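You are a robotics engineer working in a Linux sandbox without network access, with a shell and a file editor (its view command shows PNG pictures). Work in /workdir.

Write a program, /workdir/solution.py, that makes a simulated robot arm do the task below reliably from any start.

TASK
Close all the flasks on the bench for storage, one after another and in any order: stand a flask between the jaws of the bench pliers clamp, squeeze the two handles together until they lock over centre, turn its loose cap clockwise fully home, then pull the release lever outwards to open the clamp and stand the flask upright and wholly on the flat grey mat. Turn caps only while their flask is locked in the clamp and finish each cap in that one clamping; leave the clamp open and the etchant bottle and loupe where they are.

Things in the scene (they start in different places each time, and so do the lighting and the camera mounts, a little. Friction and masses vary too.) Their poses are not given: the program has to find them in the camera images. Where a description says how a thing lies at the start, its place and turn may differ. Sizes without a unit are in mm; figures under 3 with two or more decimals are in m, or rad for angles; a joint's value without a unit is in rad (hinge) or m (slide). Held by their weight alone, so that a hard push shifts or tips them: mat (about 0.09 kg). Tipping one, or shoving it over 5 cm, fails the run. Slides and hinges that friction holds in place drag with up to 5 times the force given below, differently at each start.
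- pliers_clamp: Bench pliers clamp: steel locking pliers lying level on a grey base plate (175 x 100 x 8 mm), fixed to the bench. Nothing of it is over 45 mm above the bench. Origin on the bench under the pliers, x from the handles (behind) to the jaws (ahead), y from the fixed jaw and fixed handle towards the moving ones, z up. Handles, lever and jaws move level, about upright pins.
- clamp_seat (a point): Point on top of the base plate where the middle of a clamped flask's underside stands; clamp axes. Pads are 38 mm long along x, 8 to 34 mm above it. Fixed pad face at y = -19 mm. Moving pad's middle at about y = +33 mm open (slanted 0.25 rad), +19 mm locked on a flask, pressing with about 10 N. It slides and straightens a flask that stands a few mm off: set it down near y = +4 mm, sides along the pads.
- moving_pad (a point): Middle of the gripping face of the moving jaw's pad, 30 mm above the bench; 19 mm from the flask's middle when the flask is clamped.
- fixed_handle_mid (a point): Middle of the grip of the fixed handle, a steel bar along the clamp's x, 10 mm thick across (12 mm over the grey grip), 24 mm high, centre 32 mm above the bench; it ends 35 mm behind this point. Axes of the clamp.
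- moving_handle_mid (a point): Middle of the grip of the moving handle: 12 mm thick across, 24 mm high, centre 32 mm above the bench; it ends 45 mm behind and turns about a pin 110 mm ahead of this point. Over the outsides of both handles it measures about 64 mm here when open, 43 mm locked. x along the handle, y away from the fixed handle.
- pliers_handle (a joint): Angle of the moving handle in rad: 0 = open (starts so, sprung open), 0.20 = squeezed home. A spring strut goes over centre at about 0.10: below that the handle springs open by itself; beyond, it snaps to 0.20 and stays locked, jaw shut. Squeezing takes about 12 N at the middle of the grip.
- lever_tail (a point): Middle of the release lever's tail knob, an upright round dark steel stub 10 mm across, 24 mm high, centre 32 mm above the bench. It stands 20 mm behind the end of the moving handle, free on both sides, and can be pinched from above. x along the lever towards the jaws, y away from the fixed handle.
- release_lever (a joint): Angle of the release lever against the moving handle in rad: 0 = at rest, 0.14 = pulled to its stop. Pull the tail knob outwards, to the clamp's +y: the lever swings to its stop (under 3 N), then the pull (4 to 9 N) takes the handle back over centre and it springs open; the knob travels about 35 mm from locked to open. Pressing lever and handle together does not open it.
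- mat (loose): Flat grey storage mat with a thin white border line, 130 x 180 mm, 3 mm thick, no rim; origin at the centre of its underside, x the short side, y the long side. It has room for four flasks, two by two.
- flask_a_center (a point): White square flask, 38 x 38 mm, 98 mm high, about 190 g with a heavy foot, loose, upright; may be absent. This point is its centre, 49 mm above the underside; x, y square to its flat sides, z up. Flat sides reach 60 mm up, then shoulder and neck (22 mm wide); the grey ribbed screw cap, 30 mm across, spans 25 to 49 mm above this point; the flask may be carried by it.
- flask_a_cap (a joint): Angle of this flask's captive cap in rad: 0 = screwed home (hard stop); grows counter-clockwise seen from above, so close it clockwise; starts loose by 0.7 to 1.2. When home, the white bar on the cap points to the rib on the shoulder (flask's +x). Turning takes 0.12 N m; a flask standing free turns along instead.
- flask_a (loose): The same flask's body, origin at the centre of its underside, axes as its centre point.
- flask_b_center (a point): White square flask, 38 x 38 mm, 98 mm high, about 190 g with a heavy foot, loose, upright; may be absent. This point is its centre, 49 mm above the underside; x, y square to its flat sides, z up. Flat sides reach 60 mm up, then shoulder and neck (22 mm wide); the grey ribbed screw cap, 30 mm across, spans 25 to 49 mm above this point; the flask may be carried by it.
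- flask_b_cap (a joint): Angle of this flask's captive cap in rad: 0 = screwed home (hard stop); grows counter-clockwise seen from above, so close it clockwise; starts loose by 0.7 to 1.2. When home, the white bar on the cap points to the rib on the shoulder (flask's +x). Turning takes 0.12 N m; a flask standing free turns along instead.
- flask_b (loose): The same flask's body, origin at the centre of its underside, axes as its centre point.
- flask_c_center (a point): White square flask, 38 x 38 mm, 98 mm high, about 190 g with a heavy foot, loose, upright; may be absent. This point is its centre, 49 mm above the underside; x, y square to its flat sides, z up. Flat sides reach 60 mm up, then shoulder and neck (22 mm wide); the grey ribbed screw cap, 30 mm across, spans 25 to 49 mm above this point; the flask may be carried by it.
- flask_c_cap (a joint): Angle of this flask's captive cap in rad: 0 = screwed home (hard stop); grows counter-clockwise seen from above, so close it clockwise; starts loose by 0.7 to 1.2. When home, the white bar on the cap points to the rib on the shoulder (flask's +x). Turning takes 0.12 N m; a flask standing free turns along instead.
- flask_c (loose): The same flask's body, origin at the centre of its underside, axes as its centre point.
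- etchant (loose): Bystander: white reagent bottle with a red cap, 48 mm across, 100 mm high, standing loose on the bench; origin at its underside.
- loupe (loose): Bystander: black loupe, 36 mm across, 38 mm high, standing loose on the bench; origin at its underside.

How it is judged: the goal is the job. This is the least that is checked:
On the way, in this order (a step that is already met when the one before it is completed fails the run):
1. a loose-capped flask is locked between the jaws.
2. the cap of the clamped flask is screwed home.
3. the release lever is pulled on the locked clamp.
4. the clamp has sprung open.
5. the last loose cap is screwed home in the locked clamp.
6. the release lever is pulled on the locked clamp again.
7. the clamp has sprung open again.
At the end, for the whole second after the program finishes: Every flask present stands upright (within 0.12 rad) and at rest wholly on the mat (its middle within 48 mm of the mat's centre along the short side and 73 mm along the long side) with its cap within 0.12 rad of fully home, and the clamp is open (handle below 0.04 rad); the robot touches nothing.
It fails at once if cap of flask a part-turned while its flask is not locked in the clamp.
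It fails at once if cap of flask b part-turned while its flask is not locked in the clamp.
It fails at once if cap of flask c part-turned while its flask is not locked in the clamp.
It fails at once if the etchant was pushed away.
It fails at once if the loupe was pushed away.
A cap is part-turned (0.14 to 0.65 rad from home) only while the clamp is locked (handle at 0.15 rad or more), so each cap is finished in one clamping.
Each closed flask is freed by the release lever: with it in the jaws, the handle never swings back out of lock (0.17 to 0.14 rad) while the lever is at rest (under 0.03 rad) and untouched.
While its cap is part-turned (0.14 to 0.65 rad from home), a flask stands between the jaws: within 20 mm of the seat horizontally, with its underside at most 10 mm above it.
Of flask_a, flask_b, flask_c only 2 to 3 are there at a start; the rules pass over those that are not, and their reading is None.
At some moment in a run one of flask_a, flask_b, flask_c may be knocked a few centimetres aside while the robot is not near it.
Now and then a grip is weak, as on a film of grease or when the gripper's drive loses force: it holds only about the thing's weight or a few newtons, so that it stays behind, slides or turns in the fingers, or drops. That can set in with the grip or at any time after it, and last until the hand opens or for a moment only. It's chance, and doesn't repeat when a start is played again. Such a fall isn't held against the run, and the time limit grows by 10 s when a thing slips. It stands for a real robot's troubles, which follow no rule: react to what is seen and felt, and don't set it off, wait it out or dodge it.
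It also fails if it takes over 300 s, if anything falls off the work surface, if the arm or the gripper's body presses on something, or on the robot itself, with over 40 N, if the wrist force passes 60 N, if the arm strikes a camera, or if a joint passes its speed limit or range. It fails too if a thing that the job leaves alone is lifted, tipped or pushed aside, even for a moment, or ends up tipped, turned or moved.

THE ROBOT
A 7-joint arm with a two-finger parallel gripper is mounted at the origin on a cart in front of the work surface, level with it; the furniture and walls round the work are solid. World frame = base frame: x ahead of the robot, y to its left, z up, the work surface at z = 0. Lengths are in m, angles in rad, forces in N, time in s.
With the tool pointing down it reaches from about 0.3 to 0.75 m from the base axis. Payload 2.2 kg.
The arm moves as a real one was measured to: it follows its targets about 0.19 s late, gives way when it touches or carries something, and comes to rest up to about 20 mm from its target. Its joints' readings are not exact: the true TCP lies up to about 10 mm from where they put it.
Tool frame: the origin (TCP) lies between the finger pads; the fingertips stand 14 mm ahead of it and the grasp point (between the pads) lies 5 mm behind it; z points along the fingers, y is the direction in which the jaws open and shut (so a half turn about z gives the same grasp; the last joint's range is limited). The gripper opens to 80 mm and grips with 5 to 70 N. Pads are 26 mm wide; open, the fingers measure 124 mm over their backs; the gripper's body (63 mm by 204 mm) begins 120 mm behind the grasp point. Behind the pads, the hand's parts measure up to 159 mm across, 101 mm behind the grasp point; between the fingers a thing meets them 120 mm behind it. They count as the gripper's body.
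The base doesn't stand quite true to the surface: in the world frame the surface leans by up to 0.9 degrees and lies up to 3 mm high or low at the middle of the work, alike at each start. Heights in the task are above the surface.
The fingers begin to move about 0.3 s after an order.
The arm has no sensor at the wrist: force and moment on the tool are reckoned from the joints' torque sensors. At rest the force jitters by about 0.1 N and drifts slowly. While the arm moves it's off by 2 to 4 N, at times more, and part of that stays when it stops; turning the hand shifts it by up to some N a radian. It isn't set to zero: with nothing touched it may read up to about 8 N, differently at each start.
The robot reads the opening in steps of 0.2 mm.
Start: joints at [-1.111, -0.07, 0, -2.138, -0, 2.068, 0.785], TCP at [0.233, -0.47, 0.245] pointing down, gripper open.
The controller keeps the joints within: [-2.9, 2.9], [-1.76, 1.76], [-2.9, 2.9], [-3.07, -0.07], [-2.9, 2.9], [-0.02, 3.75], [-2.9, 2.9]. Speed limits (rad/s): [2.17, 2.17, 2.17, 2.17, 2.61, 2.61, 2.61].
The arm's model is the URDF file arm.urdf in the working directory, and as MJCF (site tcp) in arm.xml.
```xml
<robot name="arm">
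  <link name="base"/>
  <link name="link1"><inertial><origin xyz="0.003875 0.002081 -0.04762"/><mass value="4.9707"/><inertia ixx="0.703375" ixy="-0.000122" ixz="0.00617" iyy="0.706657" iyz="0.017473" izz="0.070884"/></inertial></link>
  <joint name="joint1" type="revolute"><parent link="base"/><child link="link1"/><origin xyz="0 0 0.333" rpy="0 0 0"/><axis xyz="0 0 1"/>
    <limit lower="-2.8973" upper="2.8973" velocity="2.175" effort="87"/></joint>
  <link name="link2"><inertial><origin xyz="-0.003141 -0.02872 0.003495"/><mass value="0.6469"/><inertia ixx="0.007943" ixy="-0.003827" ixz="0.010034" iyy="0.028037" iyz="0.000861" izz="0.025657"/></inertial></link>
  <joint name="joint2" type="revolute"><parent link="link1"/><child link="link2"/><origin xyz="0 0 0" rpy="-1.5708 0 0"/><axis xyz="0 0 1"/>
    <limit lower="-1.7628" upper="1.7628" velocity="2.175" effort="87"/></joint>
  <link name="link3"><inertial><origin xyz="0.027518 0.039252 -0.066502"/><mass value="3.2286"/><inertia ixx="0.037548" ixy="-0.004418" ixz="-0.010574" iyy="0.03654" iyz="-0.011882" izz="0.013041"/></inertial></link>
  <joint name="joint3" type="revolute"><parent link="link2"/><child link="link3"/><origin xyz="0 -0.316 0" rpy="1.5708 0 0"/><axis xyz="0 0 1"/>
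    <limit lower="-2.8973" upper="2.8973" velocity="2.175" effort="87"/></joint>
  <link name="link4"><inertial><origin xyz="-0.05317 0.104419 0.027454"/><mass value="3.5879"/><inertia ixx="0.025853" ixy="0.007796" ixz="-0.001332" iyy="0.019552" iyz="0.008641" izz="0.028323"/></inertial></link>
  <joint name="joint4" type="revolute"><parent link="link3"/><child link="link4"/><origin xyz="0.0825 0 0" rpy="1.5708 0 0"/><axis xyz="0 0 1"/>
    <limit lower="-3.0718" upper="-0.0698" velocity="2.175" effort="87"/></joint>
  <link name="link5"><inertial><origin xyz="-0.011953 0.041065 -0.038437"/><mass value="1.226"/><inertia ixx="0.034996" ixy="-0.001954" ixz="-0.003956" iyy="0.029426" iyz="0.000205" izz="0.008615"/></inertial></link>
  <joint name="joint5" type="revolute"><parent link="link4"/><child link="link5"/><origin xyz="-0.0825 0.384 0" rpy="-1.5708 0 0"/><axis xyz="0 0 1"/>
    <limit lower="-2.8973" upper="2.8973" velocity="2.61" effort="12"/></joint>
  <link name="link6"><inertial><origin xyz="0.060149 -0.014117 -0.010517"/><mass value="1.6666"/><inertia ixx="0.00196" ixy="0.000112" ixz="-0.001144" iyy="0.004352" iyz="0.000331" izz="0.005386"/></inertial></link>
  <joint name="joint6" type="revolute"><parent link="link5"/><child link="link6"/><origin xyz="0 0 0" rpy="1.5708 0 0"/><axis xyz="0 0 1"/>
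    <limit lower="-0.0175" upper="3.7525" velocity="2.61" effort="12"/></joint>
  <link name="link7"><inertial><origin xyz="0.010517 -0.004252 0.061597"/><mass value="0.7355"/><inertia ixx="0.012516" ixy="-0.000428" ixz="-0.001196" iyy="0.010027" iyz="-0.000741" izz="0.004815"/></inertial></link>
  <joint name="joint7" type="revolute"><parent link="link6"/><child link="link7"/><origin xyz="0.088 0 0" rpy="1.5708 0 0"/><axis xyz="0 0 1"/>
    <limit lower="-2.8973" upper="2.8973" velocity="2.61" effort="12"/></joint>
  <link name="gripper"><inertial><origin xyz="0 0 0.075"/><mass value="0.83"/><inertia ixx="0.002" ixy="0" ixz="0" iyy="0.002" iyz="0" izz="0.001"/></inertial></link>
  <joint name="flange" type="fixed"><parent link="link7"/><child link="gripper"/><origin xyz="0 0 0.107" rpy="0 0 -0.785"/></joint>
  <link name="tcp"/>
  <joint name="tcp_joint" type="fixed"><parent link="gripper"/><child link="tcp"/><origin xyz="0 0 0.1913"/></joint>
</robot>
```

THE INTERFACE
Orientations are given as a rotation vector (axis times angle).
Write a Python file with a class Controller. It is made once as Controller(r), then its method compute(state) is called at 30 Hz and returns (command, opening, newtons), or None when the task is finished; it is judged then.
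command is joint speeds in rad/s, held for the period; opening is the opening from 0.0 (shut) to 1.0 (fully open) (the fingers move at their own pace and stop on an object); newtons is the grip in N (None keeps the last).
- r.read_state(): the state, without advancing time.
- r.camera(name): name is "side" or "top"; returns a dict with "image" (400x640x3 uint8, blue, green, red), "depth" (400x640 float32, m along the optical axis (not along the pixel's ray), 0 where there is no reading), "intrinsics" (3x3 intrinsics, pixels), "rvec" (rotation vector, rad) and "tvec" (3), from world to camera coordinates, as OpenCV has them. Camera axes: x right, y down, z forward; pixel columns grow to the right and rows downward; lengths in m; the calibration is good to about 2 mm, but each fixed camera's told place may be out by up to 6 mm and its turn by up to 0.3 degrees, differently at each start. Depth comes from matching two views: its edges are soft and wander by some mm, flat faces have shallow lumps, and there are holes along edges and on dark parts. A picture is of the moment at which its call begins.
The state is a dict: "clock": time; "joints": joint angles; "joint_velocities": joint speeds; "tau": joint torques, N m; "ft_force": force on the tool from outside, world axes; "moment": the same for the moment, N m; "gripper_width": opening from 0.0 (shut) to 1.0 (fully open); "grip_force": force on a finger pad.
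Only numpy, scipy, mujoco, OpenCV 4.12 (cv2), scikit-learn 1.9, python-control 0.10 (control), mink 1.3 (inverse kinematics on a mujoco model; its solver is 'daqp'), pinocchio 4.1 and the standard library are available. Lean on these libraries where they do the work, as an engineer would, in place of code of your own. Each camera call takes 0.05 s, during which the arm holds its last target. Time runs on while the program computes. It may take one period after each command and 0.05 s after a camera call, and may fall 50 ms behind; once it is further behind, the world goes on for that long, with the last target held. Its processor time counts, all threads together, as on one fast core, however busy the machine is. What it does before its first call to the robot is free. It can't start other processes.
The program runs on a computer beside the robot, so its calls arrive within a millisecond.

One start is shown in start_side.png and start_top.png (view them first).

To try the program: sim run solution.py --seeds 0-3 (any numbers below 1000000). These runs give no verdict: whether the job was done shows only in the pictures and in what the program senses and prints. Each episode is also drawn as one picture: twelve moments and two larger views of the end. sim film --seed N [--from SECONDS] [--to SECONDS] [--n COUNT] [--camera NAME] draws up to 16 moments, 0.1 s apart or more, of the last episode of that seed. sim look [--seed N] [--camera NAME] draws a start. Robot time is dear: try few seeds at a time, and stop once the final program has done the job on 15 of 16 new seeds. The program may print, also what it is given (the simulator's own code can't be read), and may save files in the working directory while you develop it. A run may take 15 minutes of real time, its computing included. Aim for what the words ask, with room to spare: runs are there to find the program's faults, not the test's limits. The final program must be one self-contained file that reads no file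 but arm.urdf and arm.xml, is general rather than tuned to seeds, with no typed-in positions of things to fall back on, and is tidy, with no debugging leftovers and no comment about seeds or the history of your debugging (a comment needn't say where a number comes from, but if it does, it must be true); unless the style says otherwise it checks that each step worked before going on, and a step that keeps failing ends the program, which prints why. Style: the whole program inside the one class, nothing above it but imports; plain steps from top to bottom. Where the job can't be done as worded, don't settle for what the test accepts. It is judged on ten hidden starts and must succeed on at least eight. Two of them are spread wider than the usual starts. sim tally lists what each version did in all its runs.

```bash
cd /workdir; ls -la; cat arm.xml; sim --help; nproc
```

View /workdir/start_side.png

View /workdir/start_top.png

```text
total 740
drwxr-xr-x  3 agent agent   4096 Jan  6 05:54 .
drwxr-xr-x 23 root  root    4096 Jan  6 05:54 ..
-rw-r--r--  1 agent agent   3568 Jan  1  1970 arm.urdf
-rw-r--r--  1 agent agent   2538 Jan  1  1970 arm.xml
drwxr-xr-x  2 agent agent   4096 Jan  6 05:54 pics
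-rw-r--r--  1 agent agent 335021 Jan  1  1970 start_side.png
-rw-r--r--  1 agent agent 400422 Jan  1  1970 start_top.png
<mujoco model="arm">
  <compiler angle="radian" eulerseq="XYZ"/>
  <worldbody>
    <body name="link1" pos="0 0 0.333" euler="0 0 0">
      <joint name="joint1" axis="0 0 1" range="-2.8973 2.8973" armature="0.159"/>
      <inertial pos="0.003875 0.002081 -0.04762" mass="4.9707" fullinertia="0.703375 0.706657 0.070884 -0.000122 0.00617 0.017473"/>
      <body name="link2" pos="0 0 0" euler="-1.5708 0 0">
        <joint name="joint2" axis="0 0 1" range="-1.7628 1.7628" armature="0.119"/>
        <inertial pos="-0.003141 -0.02872 0.003495" mass="0.6469" fullinertia="0.007943 0.028037 0.025657 -0.003827 0.010034 0.000861"/>
        <body name="link3" pos="0 -0.316 0" euler="1.5708 0 0">
          <joint name="joint3" axis="0 0 1" range="-2.8973 2.8973" armature="0.101"/>
          <inertial pos="0.027518 0.039252 -0.066502" mass="3.2286" fullinertia="0.037548 0.03654 0.013041 -0.004418 -0.010574 -0.011882"/>
          <body name="link4" pos="0.0825 0 0" euler="1.5708 0 0">
            <joint name="joint4" axis="0 0 1" range="-3.0718 -0.0698" armature="0.0946"/>
            <inertial pos="-0.05317 0.104419 0.027454" mass="3.5879" fullinertia="0.025853 0.019552 0.028323 0.007796 -0.001332 0.008641"/>
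            <body name="link5" pos="-0.0825 0.384 0" euler="-1.5708 0 0">
              <joint name="joint5" axis="0 0 1" range="-2.8973 2.8973" armature="0.0529"/>
              <inertial pos="-0.011953 0.041065 -0.038437" mass="1.226" fullinertia="0.034996 0.029426 0.008615 -0.001954 -0.003956 0.000205"/>
              <body name="link6" pos="0 0 0" euler="1.5708 0 0">
                <joint name="joint6" axis="0 0 1" range="-0.0175 3.7525" armature="0.0323"/>
                <inertial pos="0.060149 -0.014117 -0.010517" mass="1.6666" fullinertia="0.00196 0.004352 0.005386 0.000112 -0.001144 0.000331"/>
                <body name="link7" pos="0.088 0 0" euler="1.5708 0 0">
                  <joint name="joint7" axis="0 0 1" range="-2.8973 2.8973" armature="0.027"/>
                  <inertial pos="0.010517 -0.004252 0.061597" mass="0.7355" fullinertia="0.012516 0.010027 0.004815 -0.000428 -0.001196 -0.000741"/>
                  <body name="gripper" pos="0 0 0.107" euler="0 0 -0.785">
                    <inertial pos="0 0 0.075" mass="0.83" diaginertia="0.002 0.002 0.001"/>
                    <site name="tcp" pos="0 0 0.1913"/>
                  </body>
                </body>
              </body>
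            </body>
          </body>
        </body>
      </body>
    </body>
  </worldbody>
</mujoco>usage: sim [-h] {run,look,film,tally} ...

positional arguments:
  {run,look,film,tally}

options:
  -h, --help            show this help message and exit
4
```

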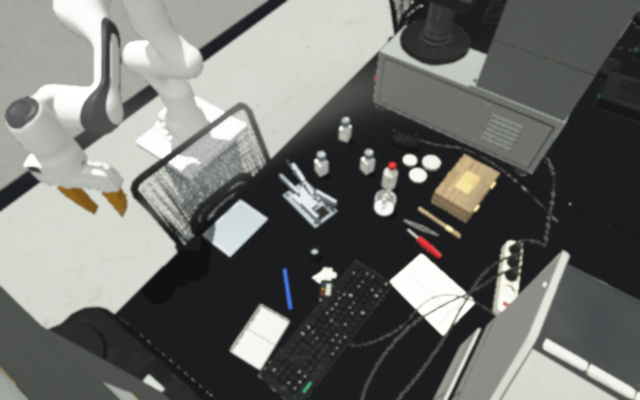

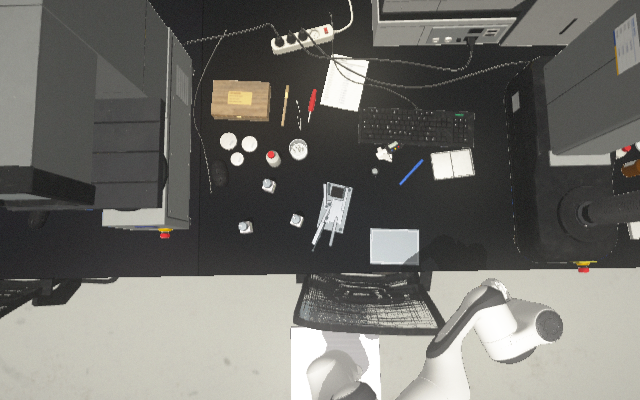

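```bash
cd /workdir; for c in run look film tally; do sim $c --help; done; ls pics; python3 -c "import matplotlib; print(matplotlib.__version__)"; python3 --version
mkdir -p dev data; cat > dev/grab.py <<'E'
import numpy as np, pickle, time, os
class Controller:
    def __init__(s,r):
        s.r=r
    def compute(s,st):
        d={'st':st}
        for n in('top','side'):
            d[n]=[s.r.camera(n) for _ in range(6)]
        k=abs(hash(d['top'][0]['tvec'].tobytes()))%100000
        print(k,st,d['top'][0]['intrinsics'],d['top'][0]['rvec'],d['top'][0]['tvec'],d['side'][0]['intrinsics'],d['side'][0]['rvec'],d['side'][0]['tvec'])
        pickle.dump(d,open(f'data/g{k}.pkl','wb'))
        return None
E
time sim run dev/grab.py --seeds 0-1; ls data
```

```text
usage: sim run [-h] [--seeds SEEDS] [--film] program

positional arguments:
  program

options:
  -h, --help     show this help message and exit
  --seeds SEEDS
  --film
usage: sim look [-h] [--seed SEED] [--camera CAMERA]

options:
  -h, --help       show this help message and exit
  --seed SEED
  --camera CAMERA
usage: sim film [-h] [--seed SEED] [--from START] [--to STOP] [--n N]
                [--camera CAMERA]

options:
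  -h, --help       show this help message and exit
  --seed SEED
  --from START
  --to STOP
  --n N
  --camera CAMERA
usage: sim tally [-h] [program]

positional arguments:
  program

options:
  -h, --help  show this help message and exit
3.11.2
Python 3.13.15
seed 0: ran (1.9 s)
  peaks (forces smoothed over 0.04 s; joint_speed as a share of its limit): {'wrist_N': 0.08, 'joint_speed': 0.0}
  printed:
    92812 {'clock': 0.0, 'joints': array([-1.11100706e+00, -6.48935530e-02,  1.33670317e-05, -2.14282926e+00,
           -3.74488787e-08,  2.06737729e+00,  7.85013238e-01]), 'joint_velocities': array([-0.00066399, -0.00035885, -0.00092095, -0.0004698 ,  0.00027662,
            0.00117539, -0.00031441]), 'tau': array([ -1.17689835, -30.62266515,  -1.18671879,  25.25625443,
             0.21719783,   3.15149983,   0.07888032]), 'ft_force': array([ 1.86570601,  1.59527891, -2.54510967]), 'moment': array([ 0.23630782, -0.19712267,  0.04882857]), 'grip_force': 0.0, 'gripper_width': 0.9991304347826087} [[436.02871551   0.         322.5456644 ]
     [  0.         436.02871551 197.74321903]
     [  0.           0.           1.        ]] [ 2.1644778  -2.15771428  0.14160884] [0.02887351 0.63080484 1.56153042] [[408.75506284   0.         322.04100424]
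     [  0.         408.75506284 195.96207274]
     [  0.           0.           1.        ]] [ 2.42919871  0.76880593 -0.26893693] [-0.49296512 -0.23489336  1.57449176]
seed 1: ran (1.9 s)
  peaks (forces smoothed over 0.04 s; joint_speed as a share of its limit): {'wrist_N': 0.08, 'joint_speed': 0.0}
  printed:
    26487 {'clock': 0.0, 'joints': array([-1.11099860e+00, -6.48857962e-02,  1.56325836e-06, -2.14283768e+00,
            2.35352169e-06,  2.06739967e+00,  7.84996508e-01]), 'joint_velocities': array([-5.59981610e-04, -9.47107525e-05,  4.35992360e-04,  1.45488354e-04,
            3.65899748e-04,  6.35524047e-04, -1.10646554e-04]), 'tau': array([  1.03047516, -29.77849032,   1.03472477,  23.61812046,
             0.66878796,   2.53173042,  -0.0479827 ]), 'ft_force': array([-0.31239174, -2.94010226, -0.69458444]), 'moment': array([-0.0201599 ,  0.01139671, -0.06840003]), 'grip_force': 0.0, 'gripper_width': 0.9991304347826087} [[436.02871551   0.         322.5456644 ]
     [  0.         436.02871551 197.74321903]
     [  0.           0.           1.        ]] [ 2.15273876 -2.1934704   0.1225962 ] [0.02557217 0.59718018 1.56986741] [[408.75506284   0.         322.04100424]
     [  0.         408.75506284 195.96207274]
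     [  0.           0.           1.        ]] [ 2.43349609  0.81739997 -0.26966393] [-0.47835105 -0.27111677  1.59990986]
2 run
g26487.pkl
g92812.pkl

real	0m17.323s
user	0m0.043s
sys	0m0.000s
```

```bash
cd /workdir; cat > dev/v.py <<'E'
import numpy as np,pickle,cv2,sys
import matplotlib; matplotlib.use('Agg'); import matplotlib.pyplot as plt
def cloud(c,dep=None):
    K=c['intrinsics'];R=cv2.Rodrigues(c['rvec'])[0];d=c['depth'] if dep is None else dep
    v,u=np.mgrid[:400,:640]
    P=np.stack([(u-K[0,2])/K[0,0]*d,(v-K[1,2])/K[1,1]*d,d],-1)
    W=(P-c['tvec'])@R; W[~(d>0)]=np.nan
    return W
if __name__=='__main__':
  d=pickle.load(open(sys.argv[1],'rb'))
  fig,ax=plt.subplots(3,2,figsize=(20,18))
  for j,(n,sl) in enumerate((('top',np.s_[130:280,210:440]),('side',np.s_[100:280,190:430]))):
    c=d[n][0];R=cv2.Rodrigues(c['rvec'])[0];print(-R.T@c['tvec'])
    im=np.mean([x['image'] for x in d[n]],0)/255
    ax[0,j].imshow(im[sl][...,::-1])
    W=cloud(c);ax[1,j].imshow(W[sl][...,2],vmin=-.02,vmax=.11,cmap='turbo')
    Z=np.array([cloud(x)[...,2] for x in d[n]]);ax[2,j].imshow(np.nanmean(Z,0)[sl],vmin=-.02,vmax=.04,cmap='turbo')
    print(np.nanmedian(np.nanstd(Z,0)[sl]),np.std([x['image'] for x in d[n]],0).mean())
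  plt.tight_layout();plt.savefig('pics/v.png',dpi=90)
E
python3 dev/v.py data/g92812.pkl; ls pics; for s in 1 2 3 4 5 6 7 8; do sim look --seed $s --camera top; done
```

View /workdir/pics/v.png

```text
[0.43356527 0.04234839 1.62706898]
0.0037241873740506692 1.7474707280676867
[ 1.05722907 -0.59812812  1.14093086]
0.002504425776547843 0.6013300236427992
v.png
picture: /workdir/pics/look_1.png
picture: /workdir/pics/look_2.png
picture: /workdir/pics/look_3.png
picture: /workdir/pics/look_4.png
picture: /workdir/pics/look_5.png
picture: /workdir/pics/look_6.png
picture: /workdir/pics/look_7.png
picture: /workdir/pics/look_8.png
/workdir/dev/v.py:17: RuntimeWarning: Mean of empty slice
  Z=np.array([cloud(x)[...,2] for x in d[n]]);ax[2,j].imshow(np.nanmean(Z,0)[sl],vmin=-.02,vmax=.04,cmap='turbo')
numpy/lib/_nanfunctions_impl.py:2015: RuntimeWarning: Degrees of freedom <= 0 for slice.
  var = nanvar(a, axis=axis, dtype=dtype, out=out, ddof=ddof,
```

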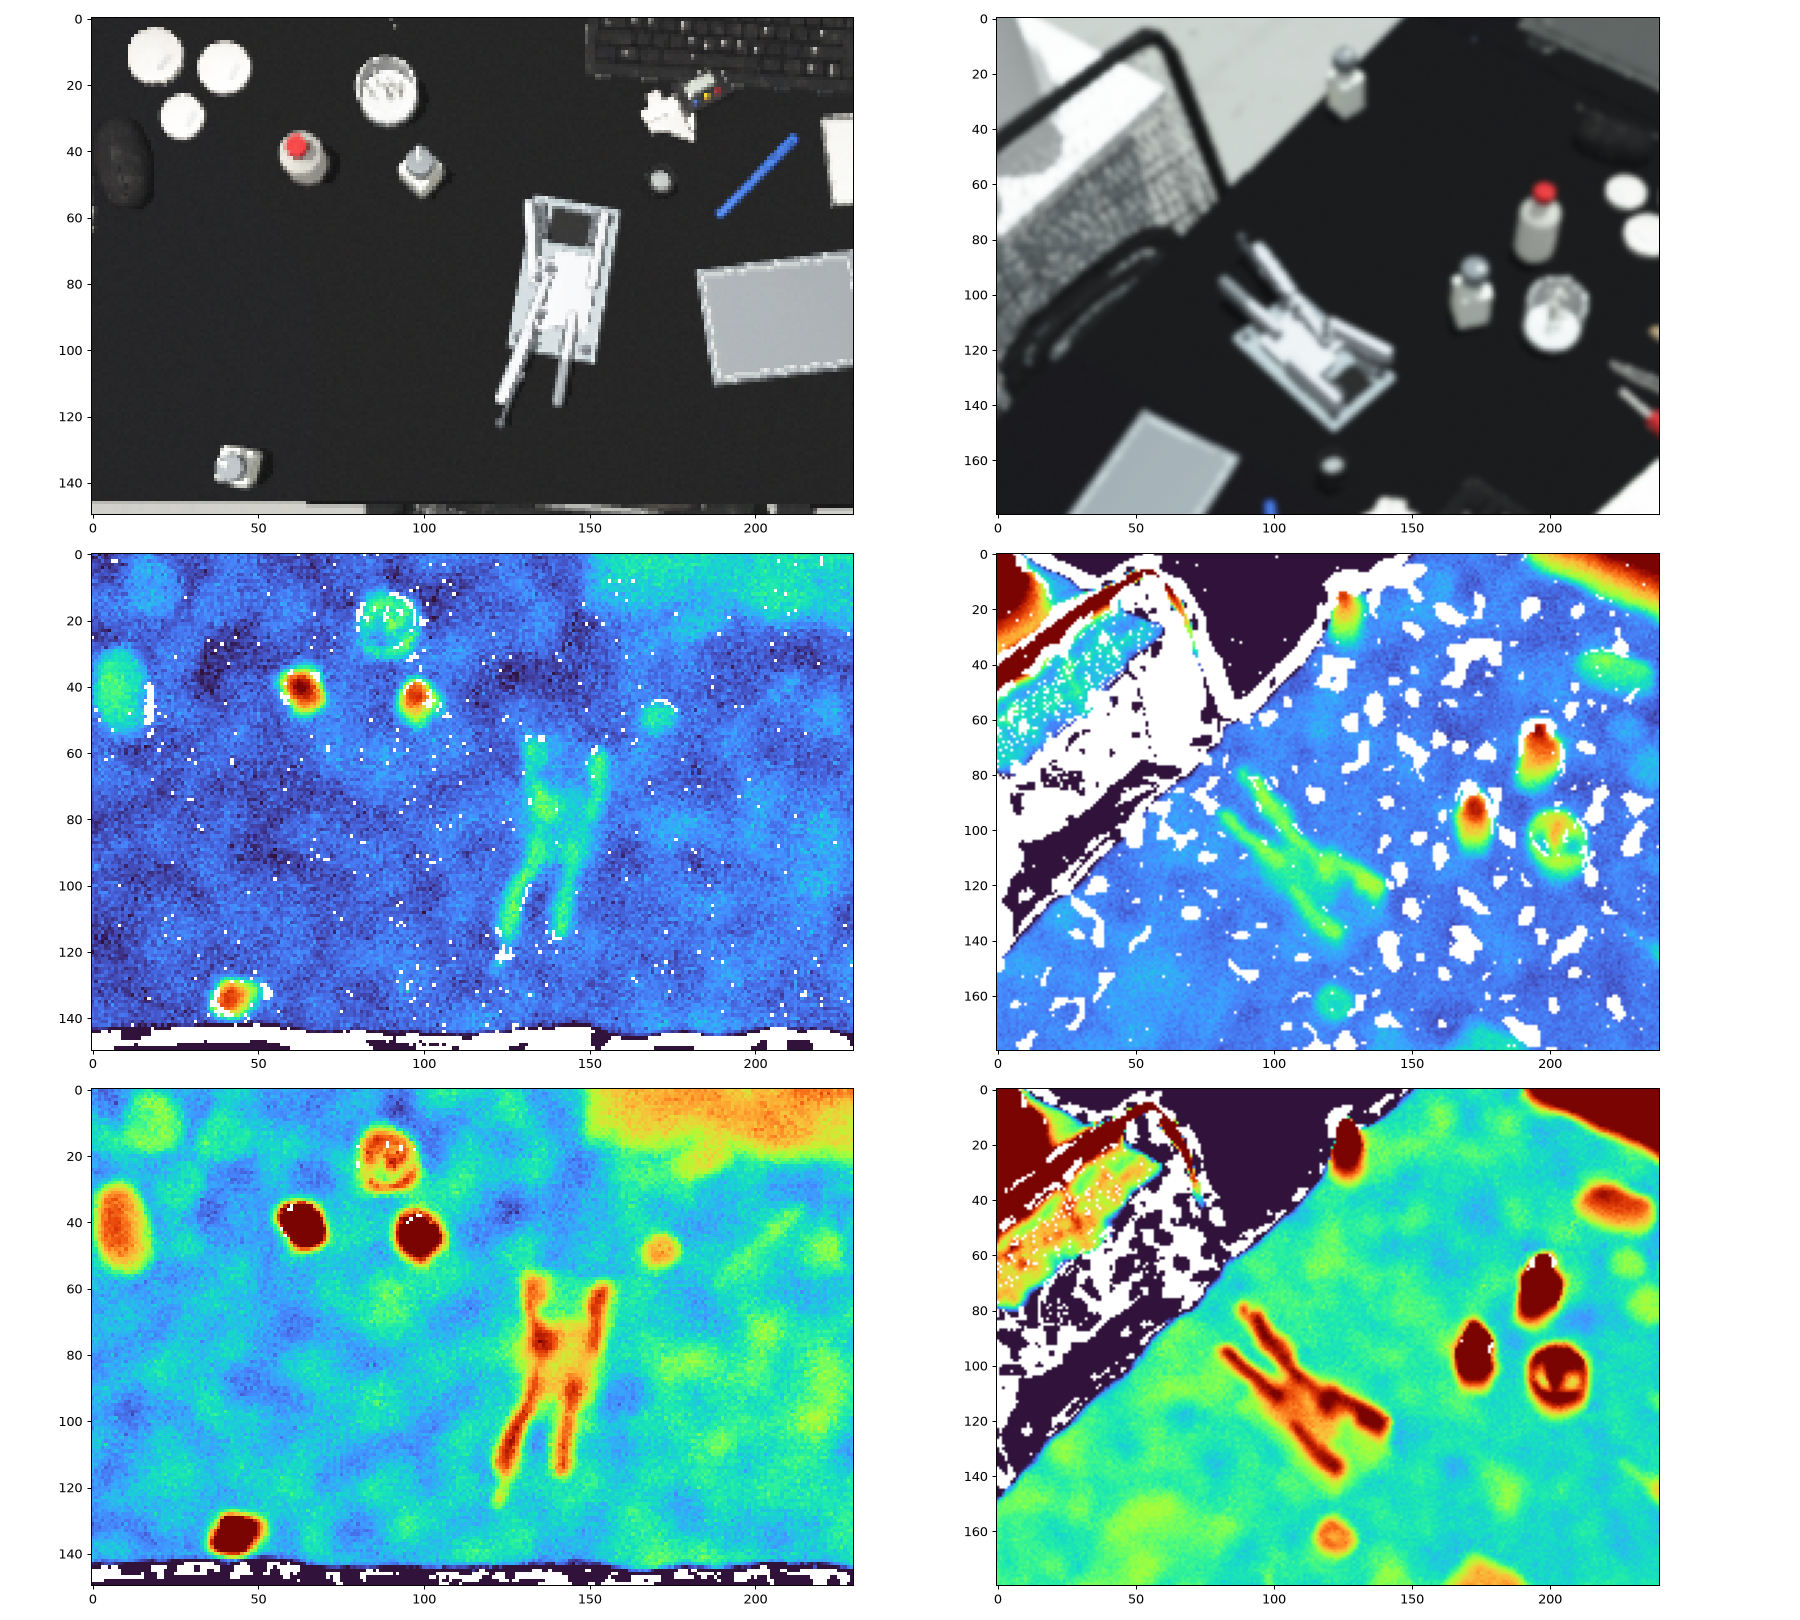

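```bash
cd /workdir; python3 -c "
import cv2,numpy as np
I=[cv2.imread(f'pics/look_{i}.png') for i in range(1,9)];print(I[0].shape)
I=[cv2.resize(cv2.resize(i,(640,400))[90:300,170:490],None,fx=2,fy=2,interpolation=cv2.INTER_CUBIC) for i in I]
cv2.imwrite('pics/v.png',np.vstack([np.hstack(I[k:k+2]) for k in range(0,8,2)]))"
```

View /workdir/pics/v.png

```text
(400, 640, 3)
```

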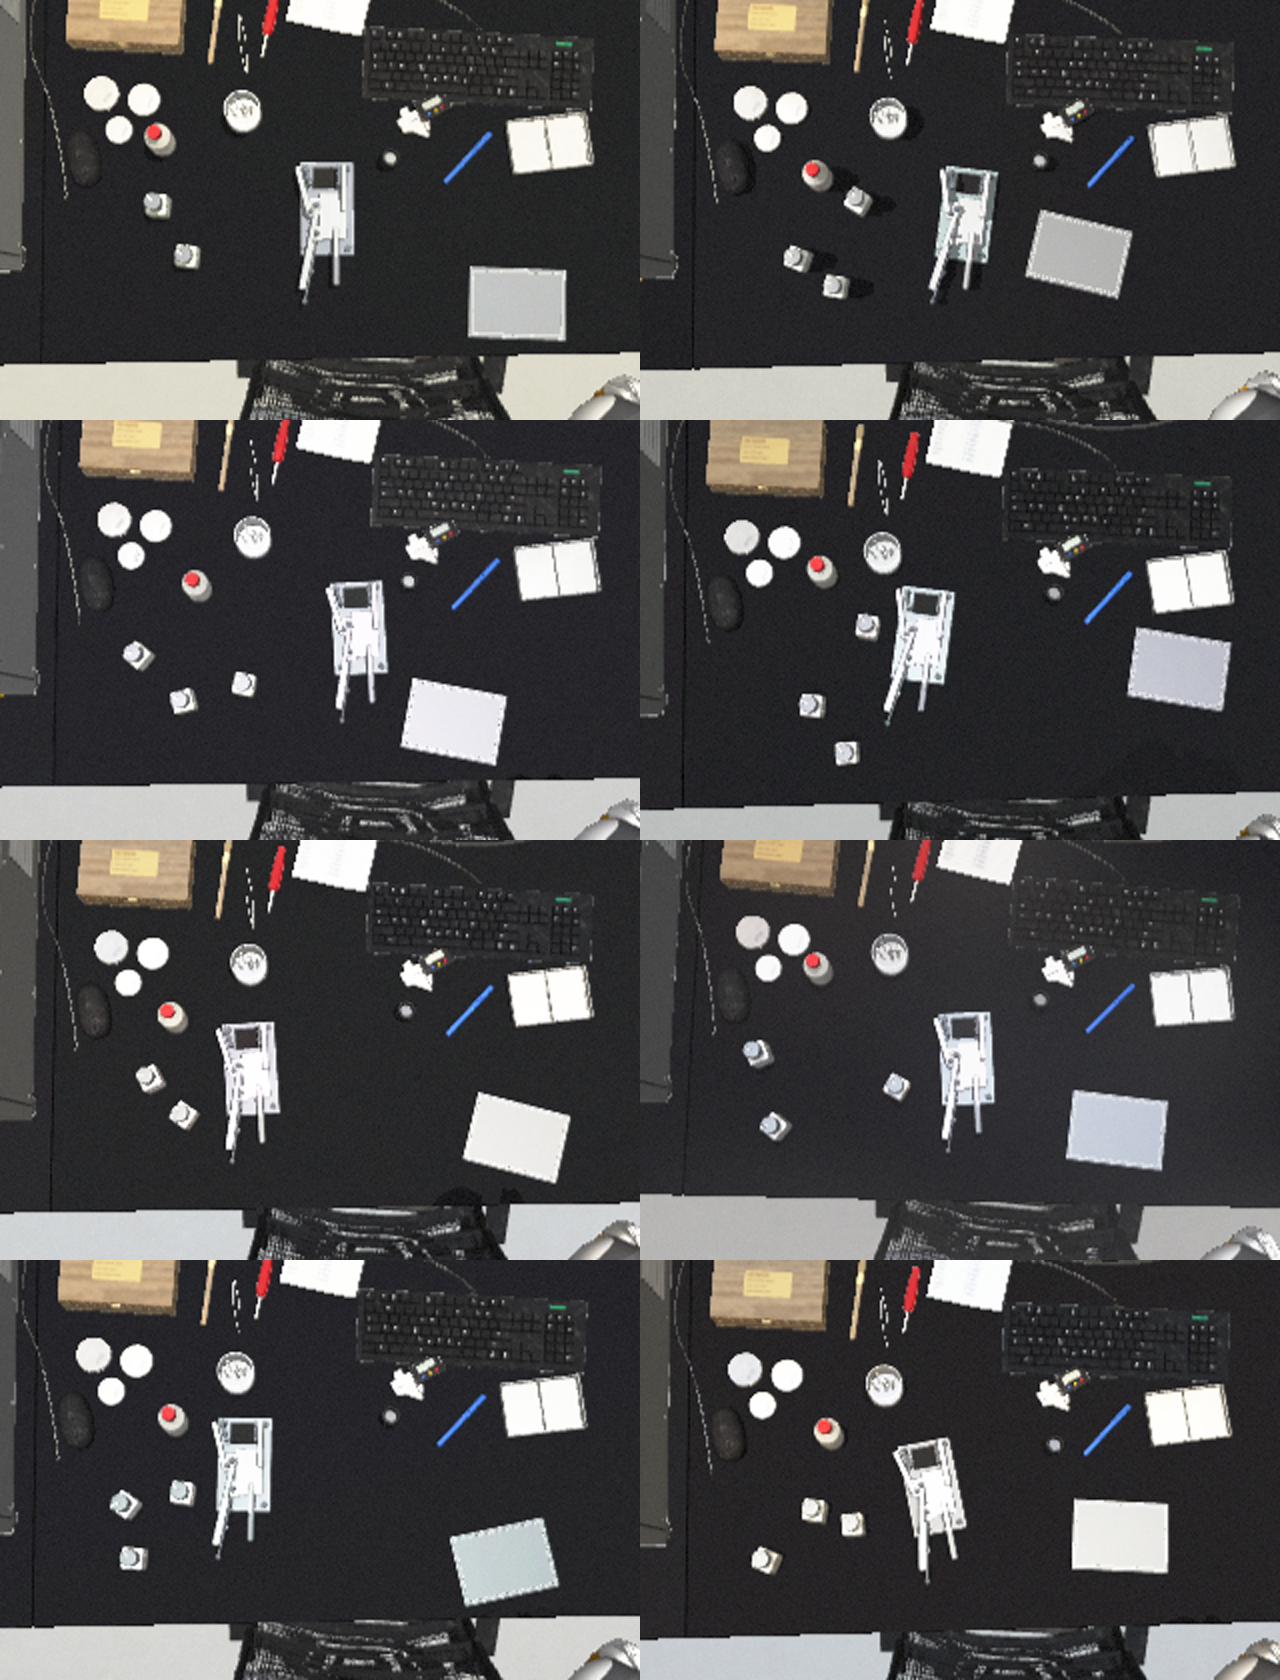

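```bash
cd /workdir; sed -i 's/print(k,st.*/print(k)/' dev/grab.py; sim run dev/grab.py --seeds 2-11 > /tmp/o; mv data/g92812.pkl data/s0.pkl; mv data/g26487.pkl data/s1.pkl; i=2; for k in $(grep -E '^ +[0-9]+$' /tmp/o); do mv data/g$k.pkl data/s$i.pkl; i=$((i+1)); done; ls data
cat > dev/rect.py <<'E'
import numpy as np,pickle,cv2,sys
from v import *
def proj(c,P):
    R=cv2.Rodrigues(c['rvec'])[0];Q=(P@R.T+c['tvec'])@c['intrinsics'].T;return Q[...,:2]/Q[...,2:]
def rect(c,im,pose,z,xs,ys):
    X,Y=np.meshgrid(xs,ys);cs,sn=np.cos(pose[2]),np.sin(pose[2])
    P=np.stack([pose[0]+cs*X-sn*Y,pose[1]+sn*X+cs*Y,X*0+z],-1);uv=proj(c,P).astype('f4')
    return cv2.remap(im,uv[...,0],uv[...,1],cv2.INTER_LINEAR)
from scipy.optimize import minimize
if __name__=='__main__':
  A=[];B=[];ref=None
  xs=np.arange(-.2,.11,.0005);ys=np.arange(-.08,.09,.0005)
  for s in range(12):
    d=pickle.load(open(f'data/s{s}.pkl','rb'))
    for n in('top','side'):
        W=np.nanmean([cloud(x) for x in d[n]],0);im=np.mean([x['image'] for x in d[n]],0).astype('f4')
        m=(W[...,0]>.35)&(W[...,0]<.8)&(abs(W[...,1])<.45)&(abs(W[...,2])<.025)&(im.max(2)<70)
        P=W[m]
        for _ in range(4):
            M=np.c_[P[:,0]-.5,P[:,1],np.ones(len(P))];k=np.linalg.lstsq(M,P[:,2])[0];r=P[:,2]-M@k;P=P[abs(r)<2.2*r.std()]
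        print(s,n,(k*1000).round(1),end=' ')
    c=d['top'][0];im=np.mean([x['image'] for x in d['top']],0).astype('f4')
    gx=np.arange(.33,.75,.001);gy=np.arange(-.2,.3,.001)
    g=rect(c,im,(0,0,0),.008,gx,gy).mean(2)>100
    n,l,stt,ce=cv2.connectedComponentsWithStats(g.astype('u1'));i=1+np.argmax(stt[1:,2])
    p=np.array([.33+ce[i,0]/1e3+.025,-.2+ce[i,1]/1e3,0])
    bw=np.clip((im.mean(2)-40)/110,0,1)
    X,Y=np.meshgrid(xs[::2],ys[::2]);T=((abs(X)<.0875)&(abs(Y)<.05))*1.;w=(X>-.1)&~((abs(X)<.081)&(abs(Y)<.043))
    f=lambda p:((rect(c,bw,p*[1,1,10],.008,xs[::2],ys[::2])-T)**2*w).sum()
    o=minimize(f,p,method='Nelder-Mead',options=dict(initial_simplex=np.vstack([p,p+.01*np.eye(3)]),xatol=1e-5));p=o.x*[1,1,10];print(p.round(3),o.fun)
    A.append(rect(c,im,p,.008,xs,ys));B.append(rect(c,im,p,.043,xs,ys))
  fig,ax=plt.subplots(2,1,figsize=(18,19))
  for a,I in zip(ax,(A,B)):
    a.imshow(np.mean(I,0)[...,::-1]/255,origin='lower',extent=[-200,110,-80,90]);a.set_xticks(range(-200,111,10));a.set_yticks(range(-80,91,10));a.grid(alpha=.25,color='c')
  plt.tight_layout();plt.savefig('pics/v.png',dpi=90)
E
python3 -W ignore dev/rect.py
```

View /workdir/pics/v.png

```text
s0.pkl
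s1.pkl
s10.pkl
s11.pkl
s2.pkl
s3.pkl
s4.pkl
s5.pkl
s6.pkl
s7.pkl
s8.pkl
s9.pkl
0 top [-2.7 -6.2 -2.9] 0 side [-7.8 -2.8  1.8] [ 0.596 -0.079 -0.171] 821.9077431678625
1 top [-3.1 -2.9  5. ] 1 side [-5.4 -6.4 -4.1] [ 0.614 -0.025 -0.014] 777.5122193047337
2 top [ 0.1 -2.9  3.1] 2 side [ 1.8 -1.4  8.8] [ 0.623 -0.019 -0.14 ] 880.5313982762482
3 top [-4.  -8.9  3.5] 3 side [-1.7 -9.2 -0.6] [ 0.63  -0.082  0.043] 816.2162776874939
4 top [-4.4 -6.4 -6.8] 4 side [-4.4 -1.8  2.3] [ 0.642  0.051 -0.148] 1108.0164124761422
5 top [-3.8 -4.9 -5. ] 5 side [-1.8 -1.8  0.9] [0.603 0.121 0.055] 912.1112424360406
6 top [-0.1 -8.7 -0.6] 6 side [ 1.8 -5.3  0. ] [ 0.61  -0.03   0.077] 962.3118251186265
7 top [ 1.9 -5.7  1.5] 7 side [-1.4 -4.8  5.4] [ 0.636  0.11  -0.027] 924.2142930362182
8 top [-3.2 -4.9  3.9] 8 side [-3.5 -7.5  0.2] [0.608 0.035 0.176] 851.7759902653553
9 top [-2.4 -6.4  0.7] 9 side [-3.2 -1.8 -1.2] [ 0.668 -0.021  0.114] 789.0320821050768
10 top [ 0.3 -0.5 -5.9] 10 side [-5.5 -1.6  3.8] [ 0.586  0.031 -0.15 ] 1015.9480956616205
11 top [-8.8 -6.6 -1.5] 11 side [-1.1 -4.2  1. ] [ 0.56  -0.139 -0.505] 845.7382619075956
```

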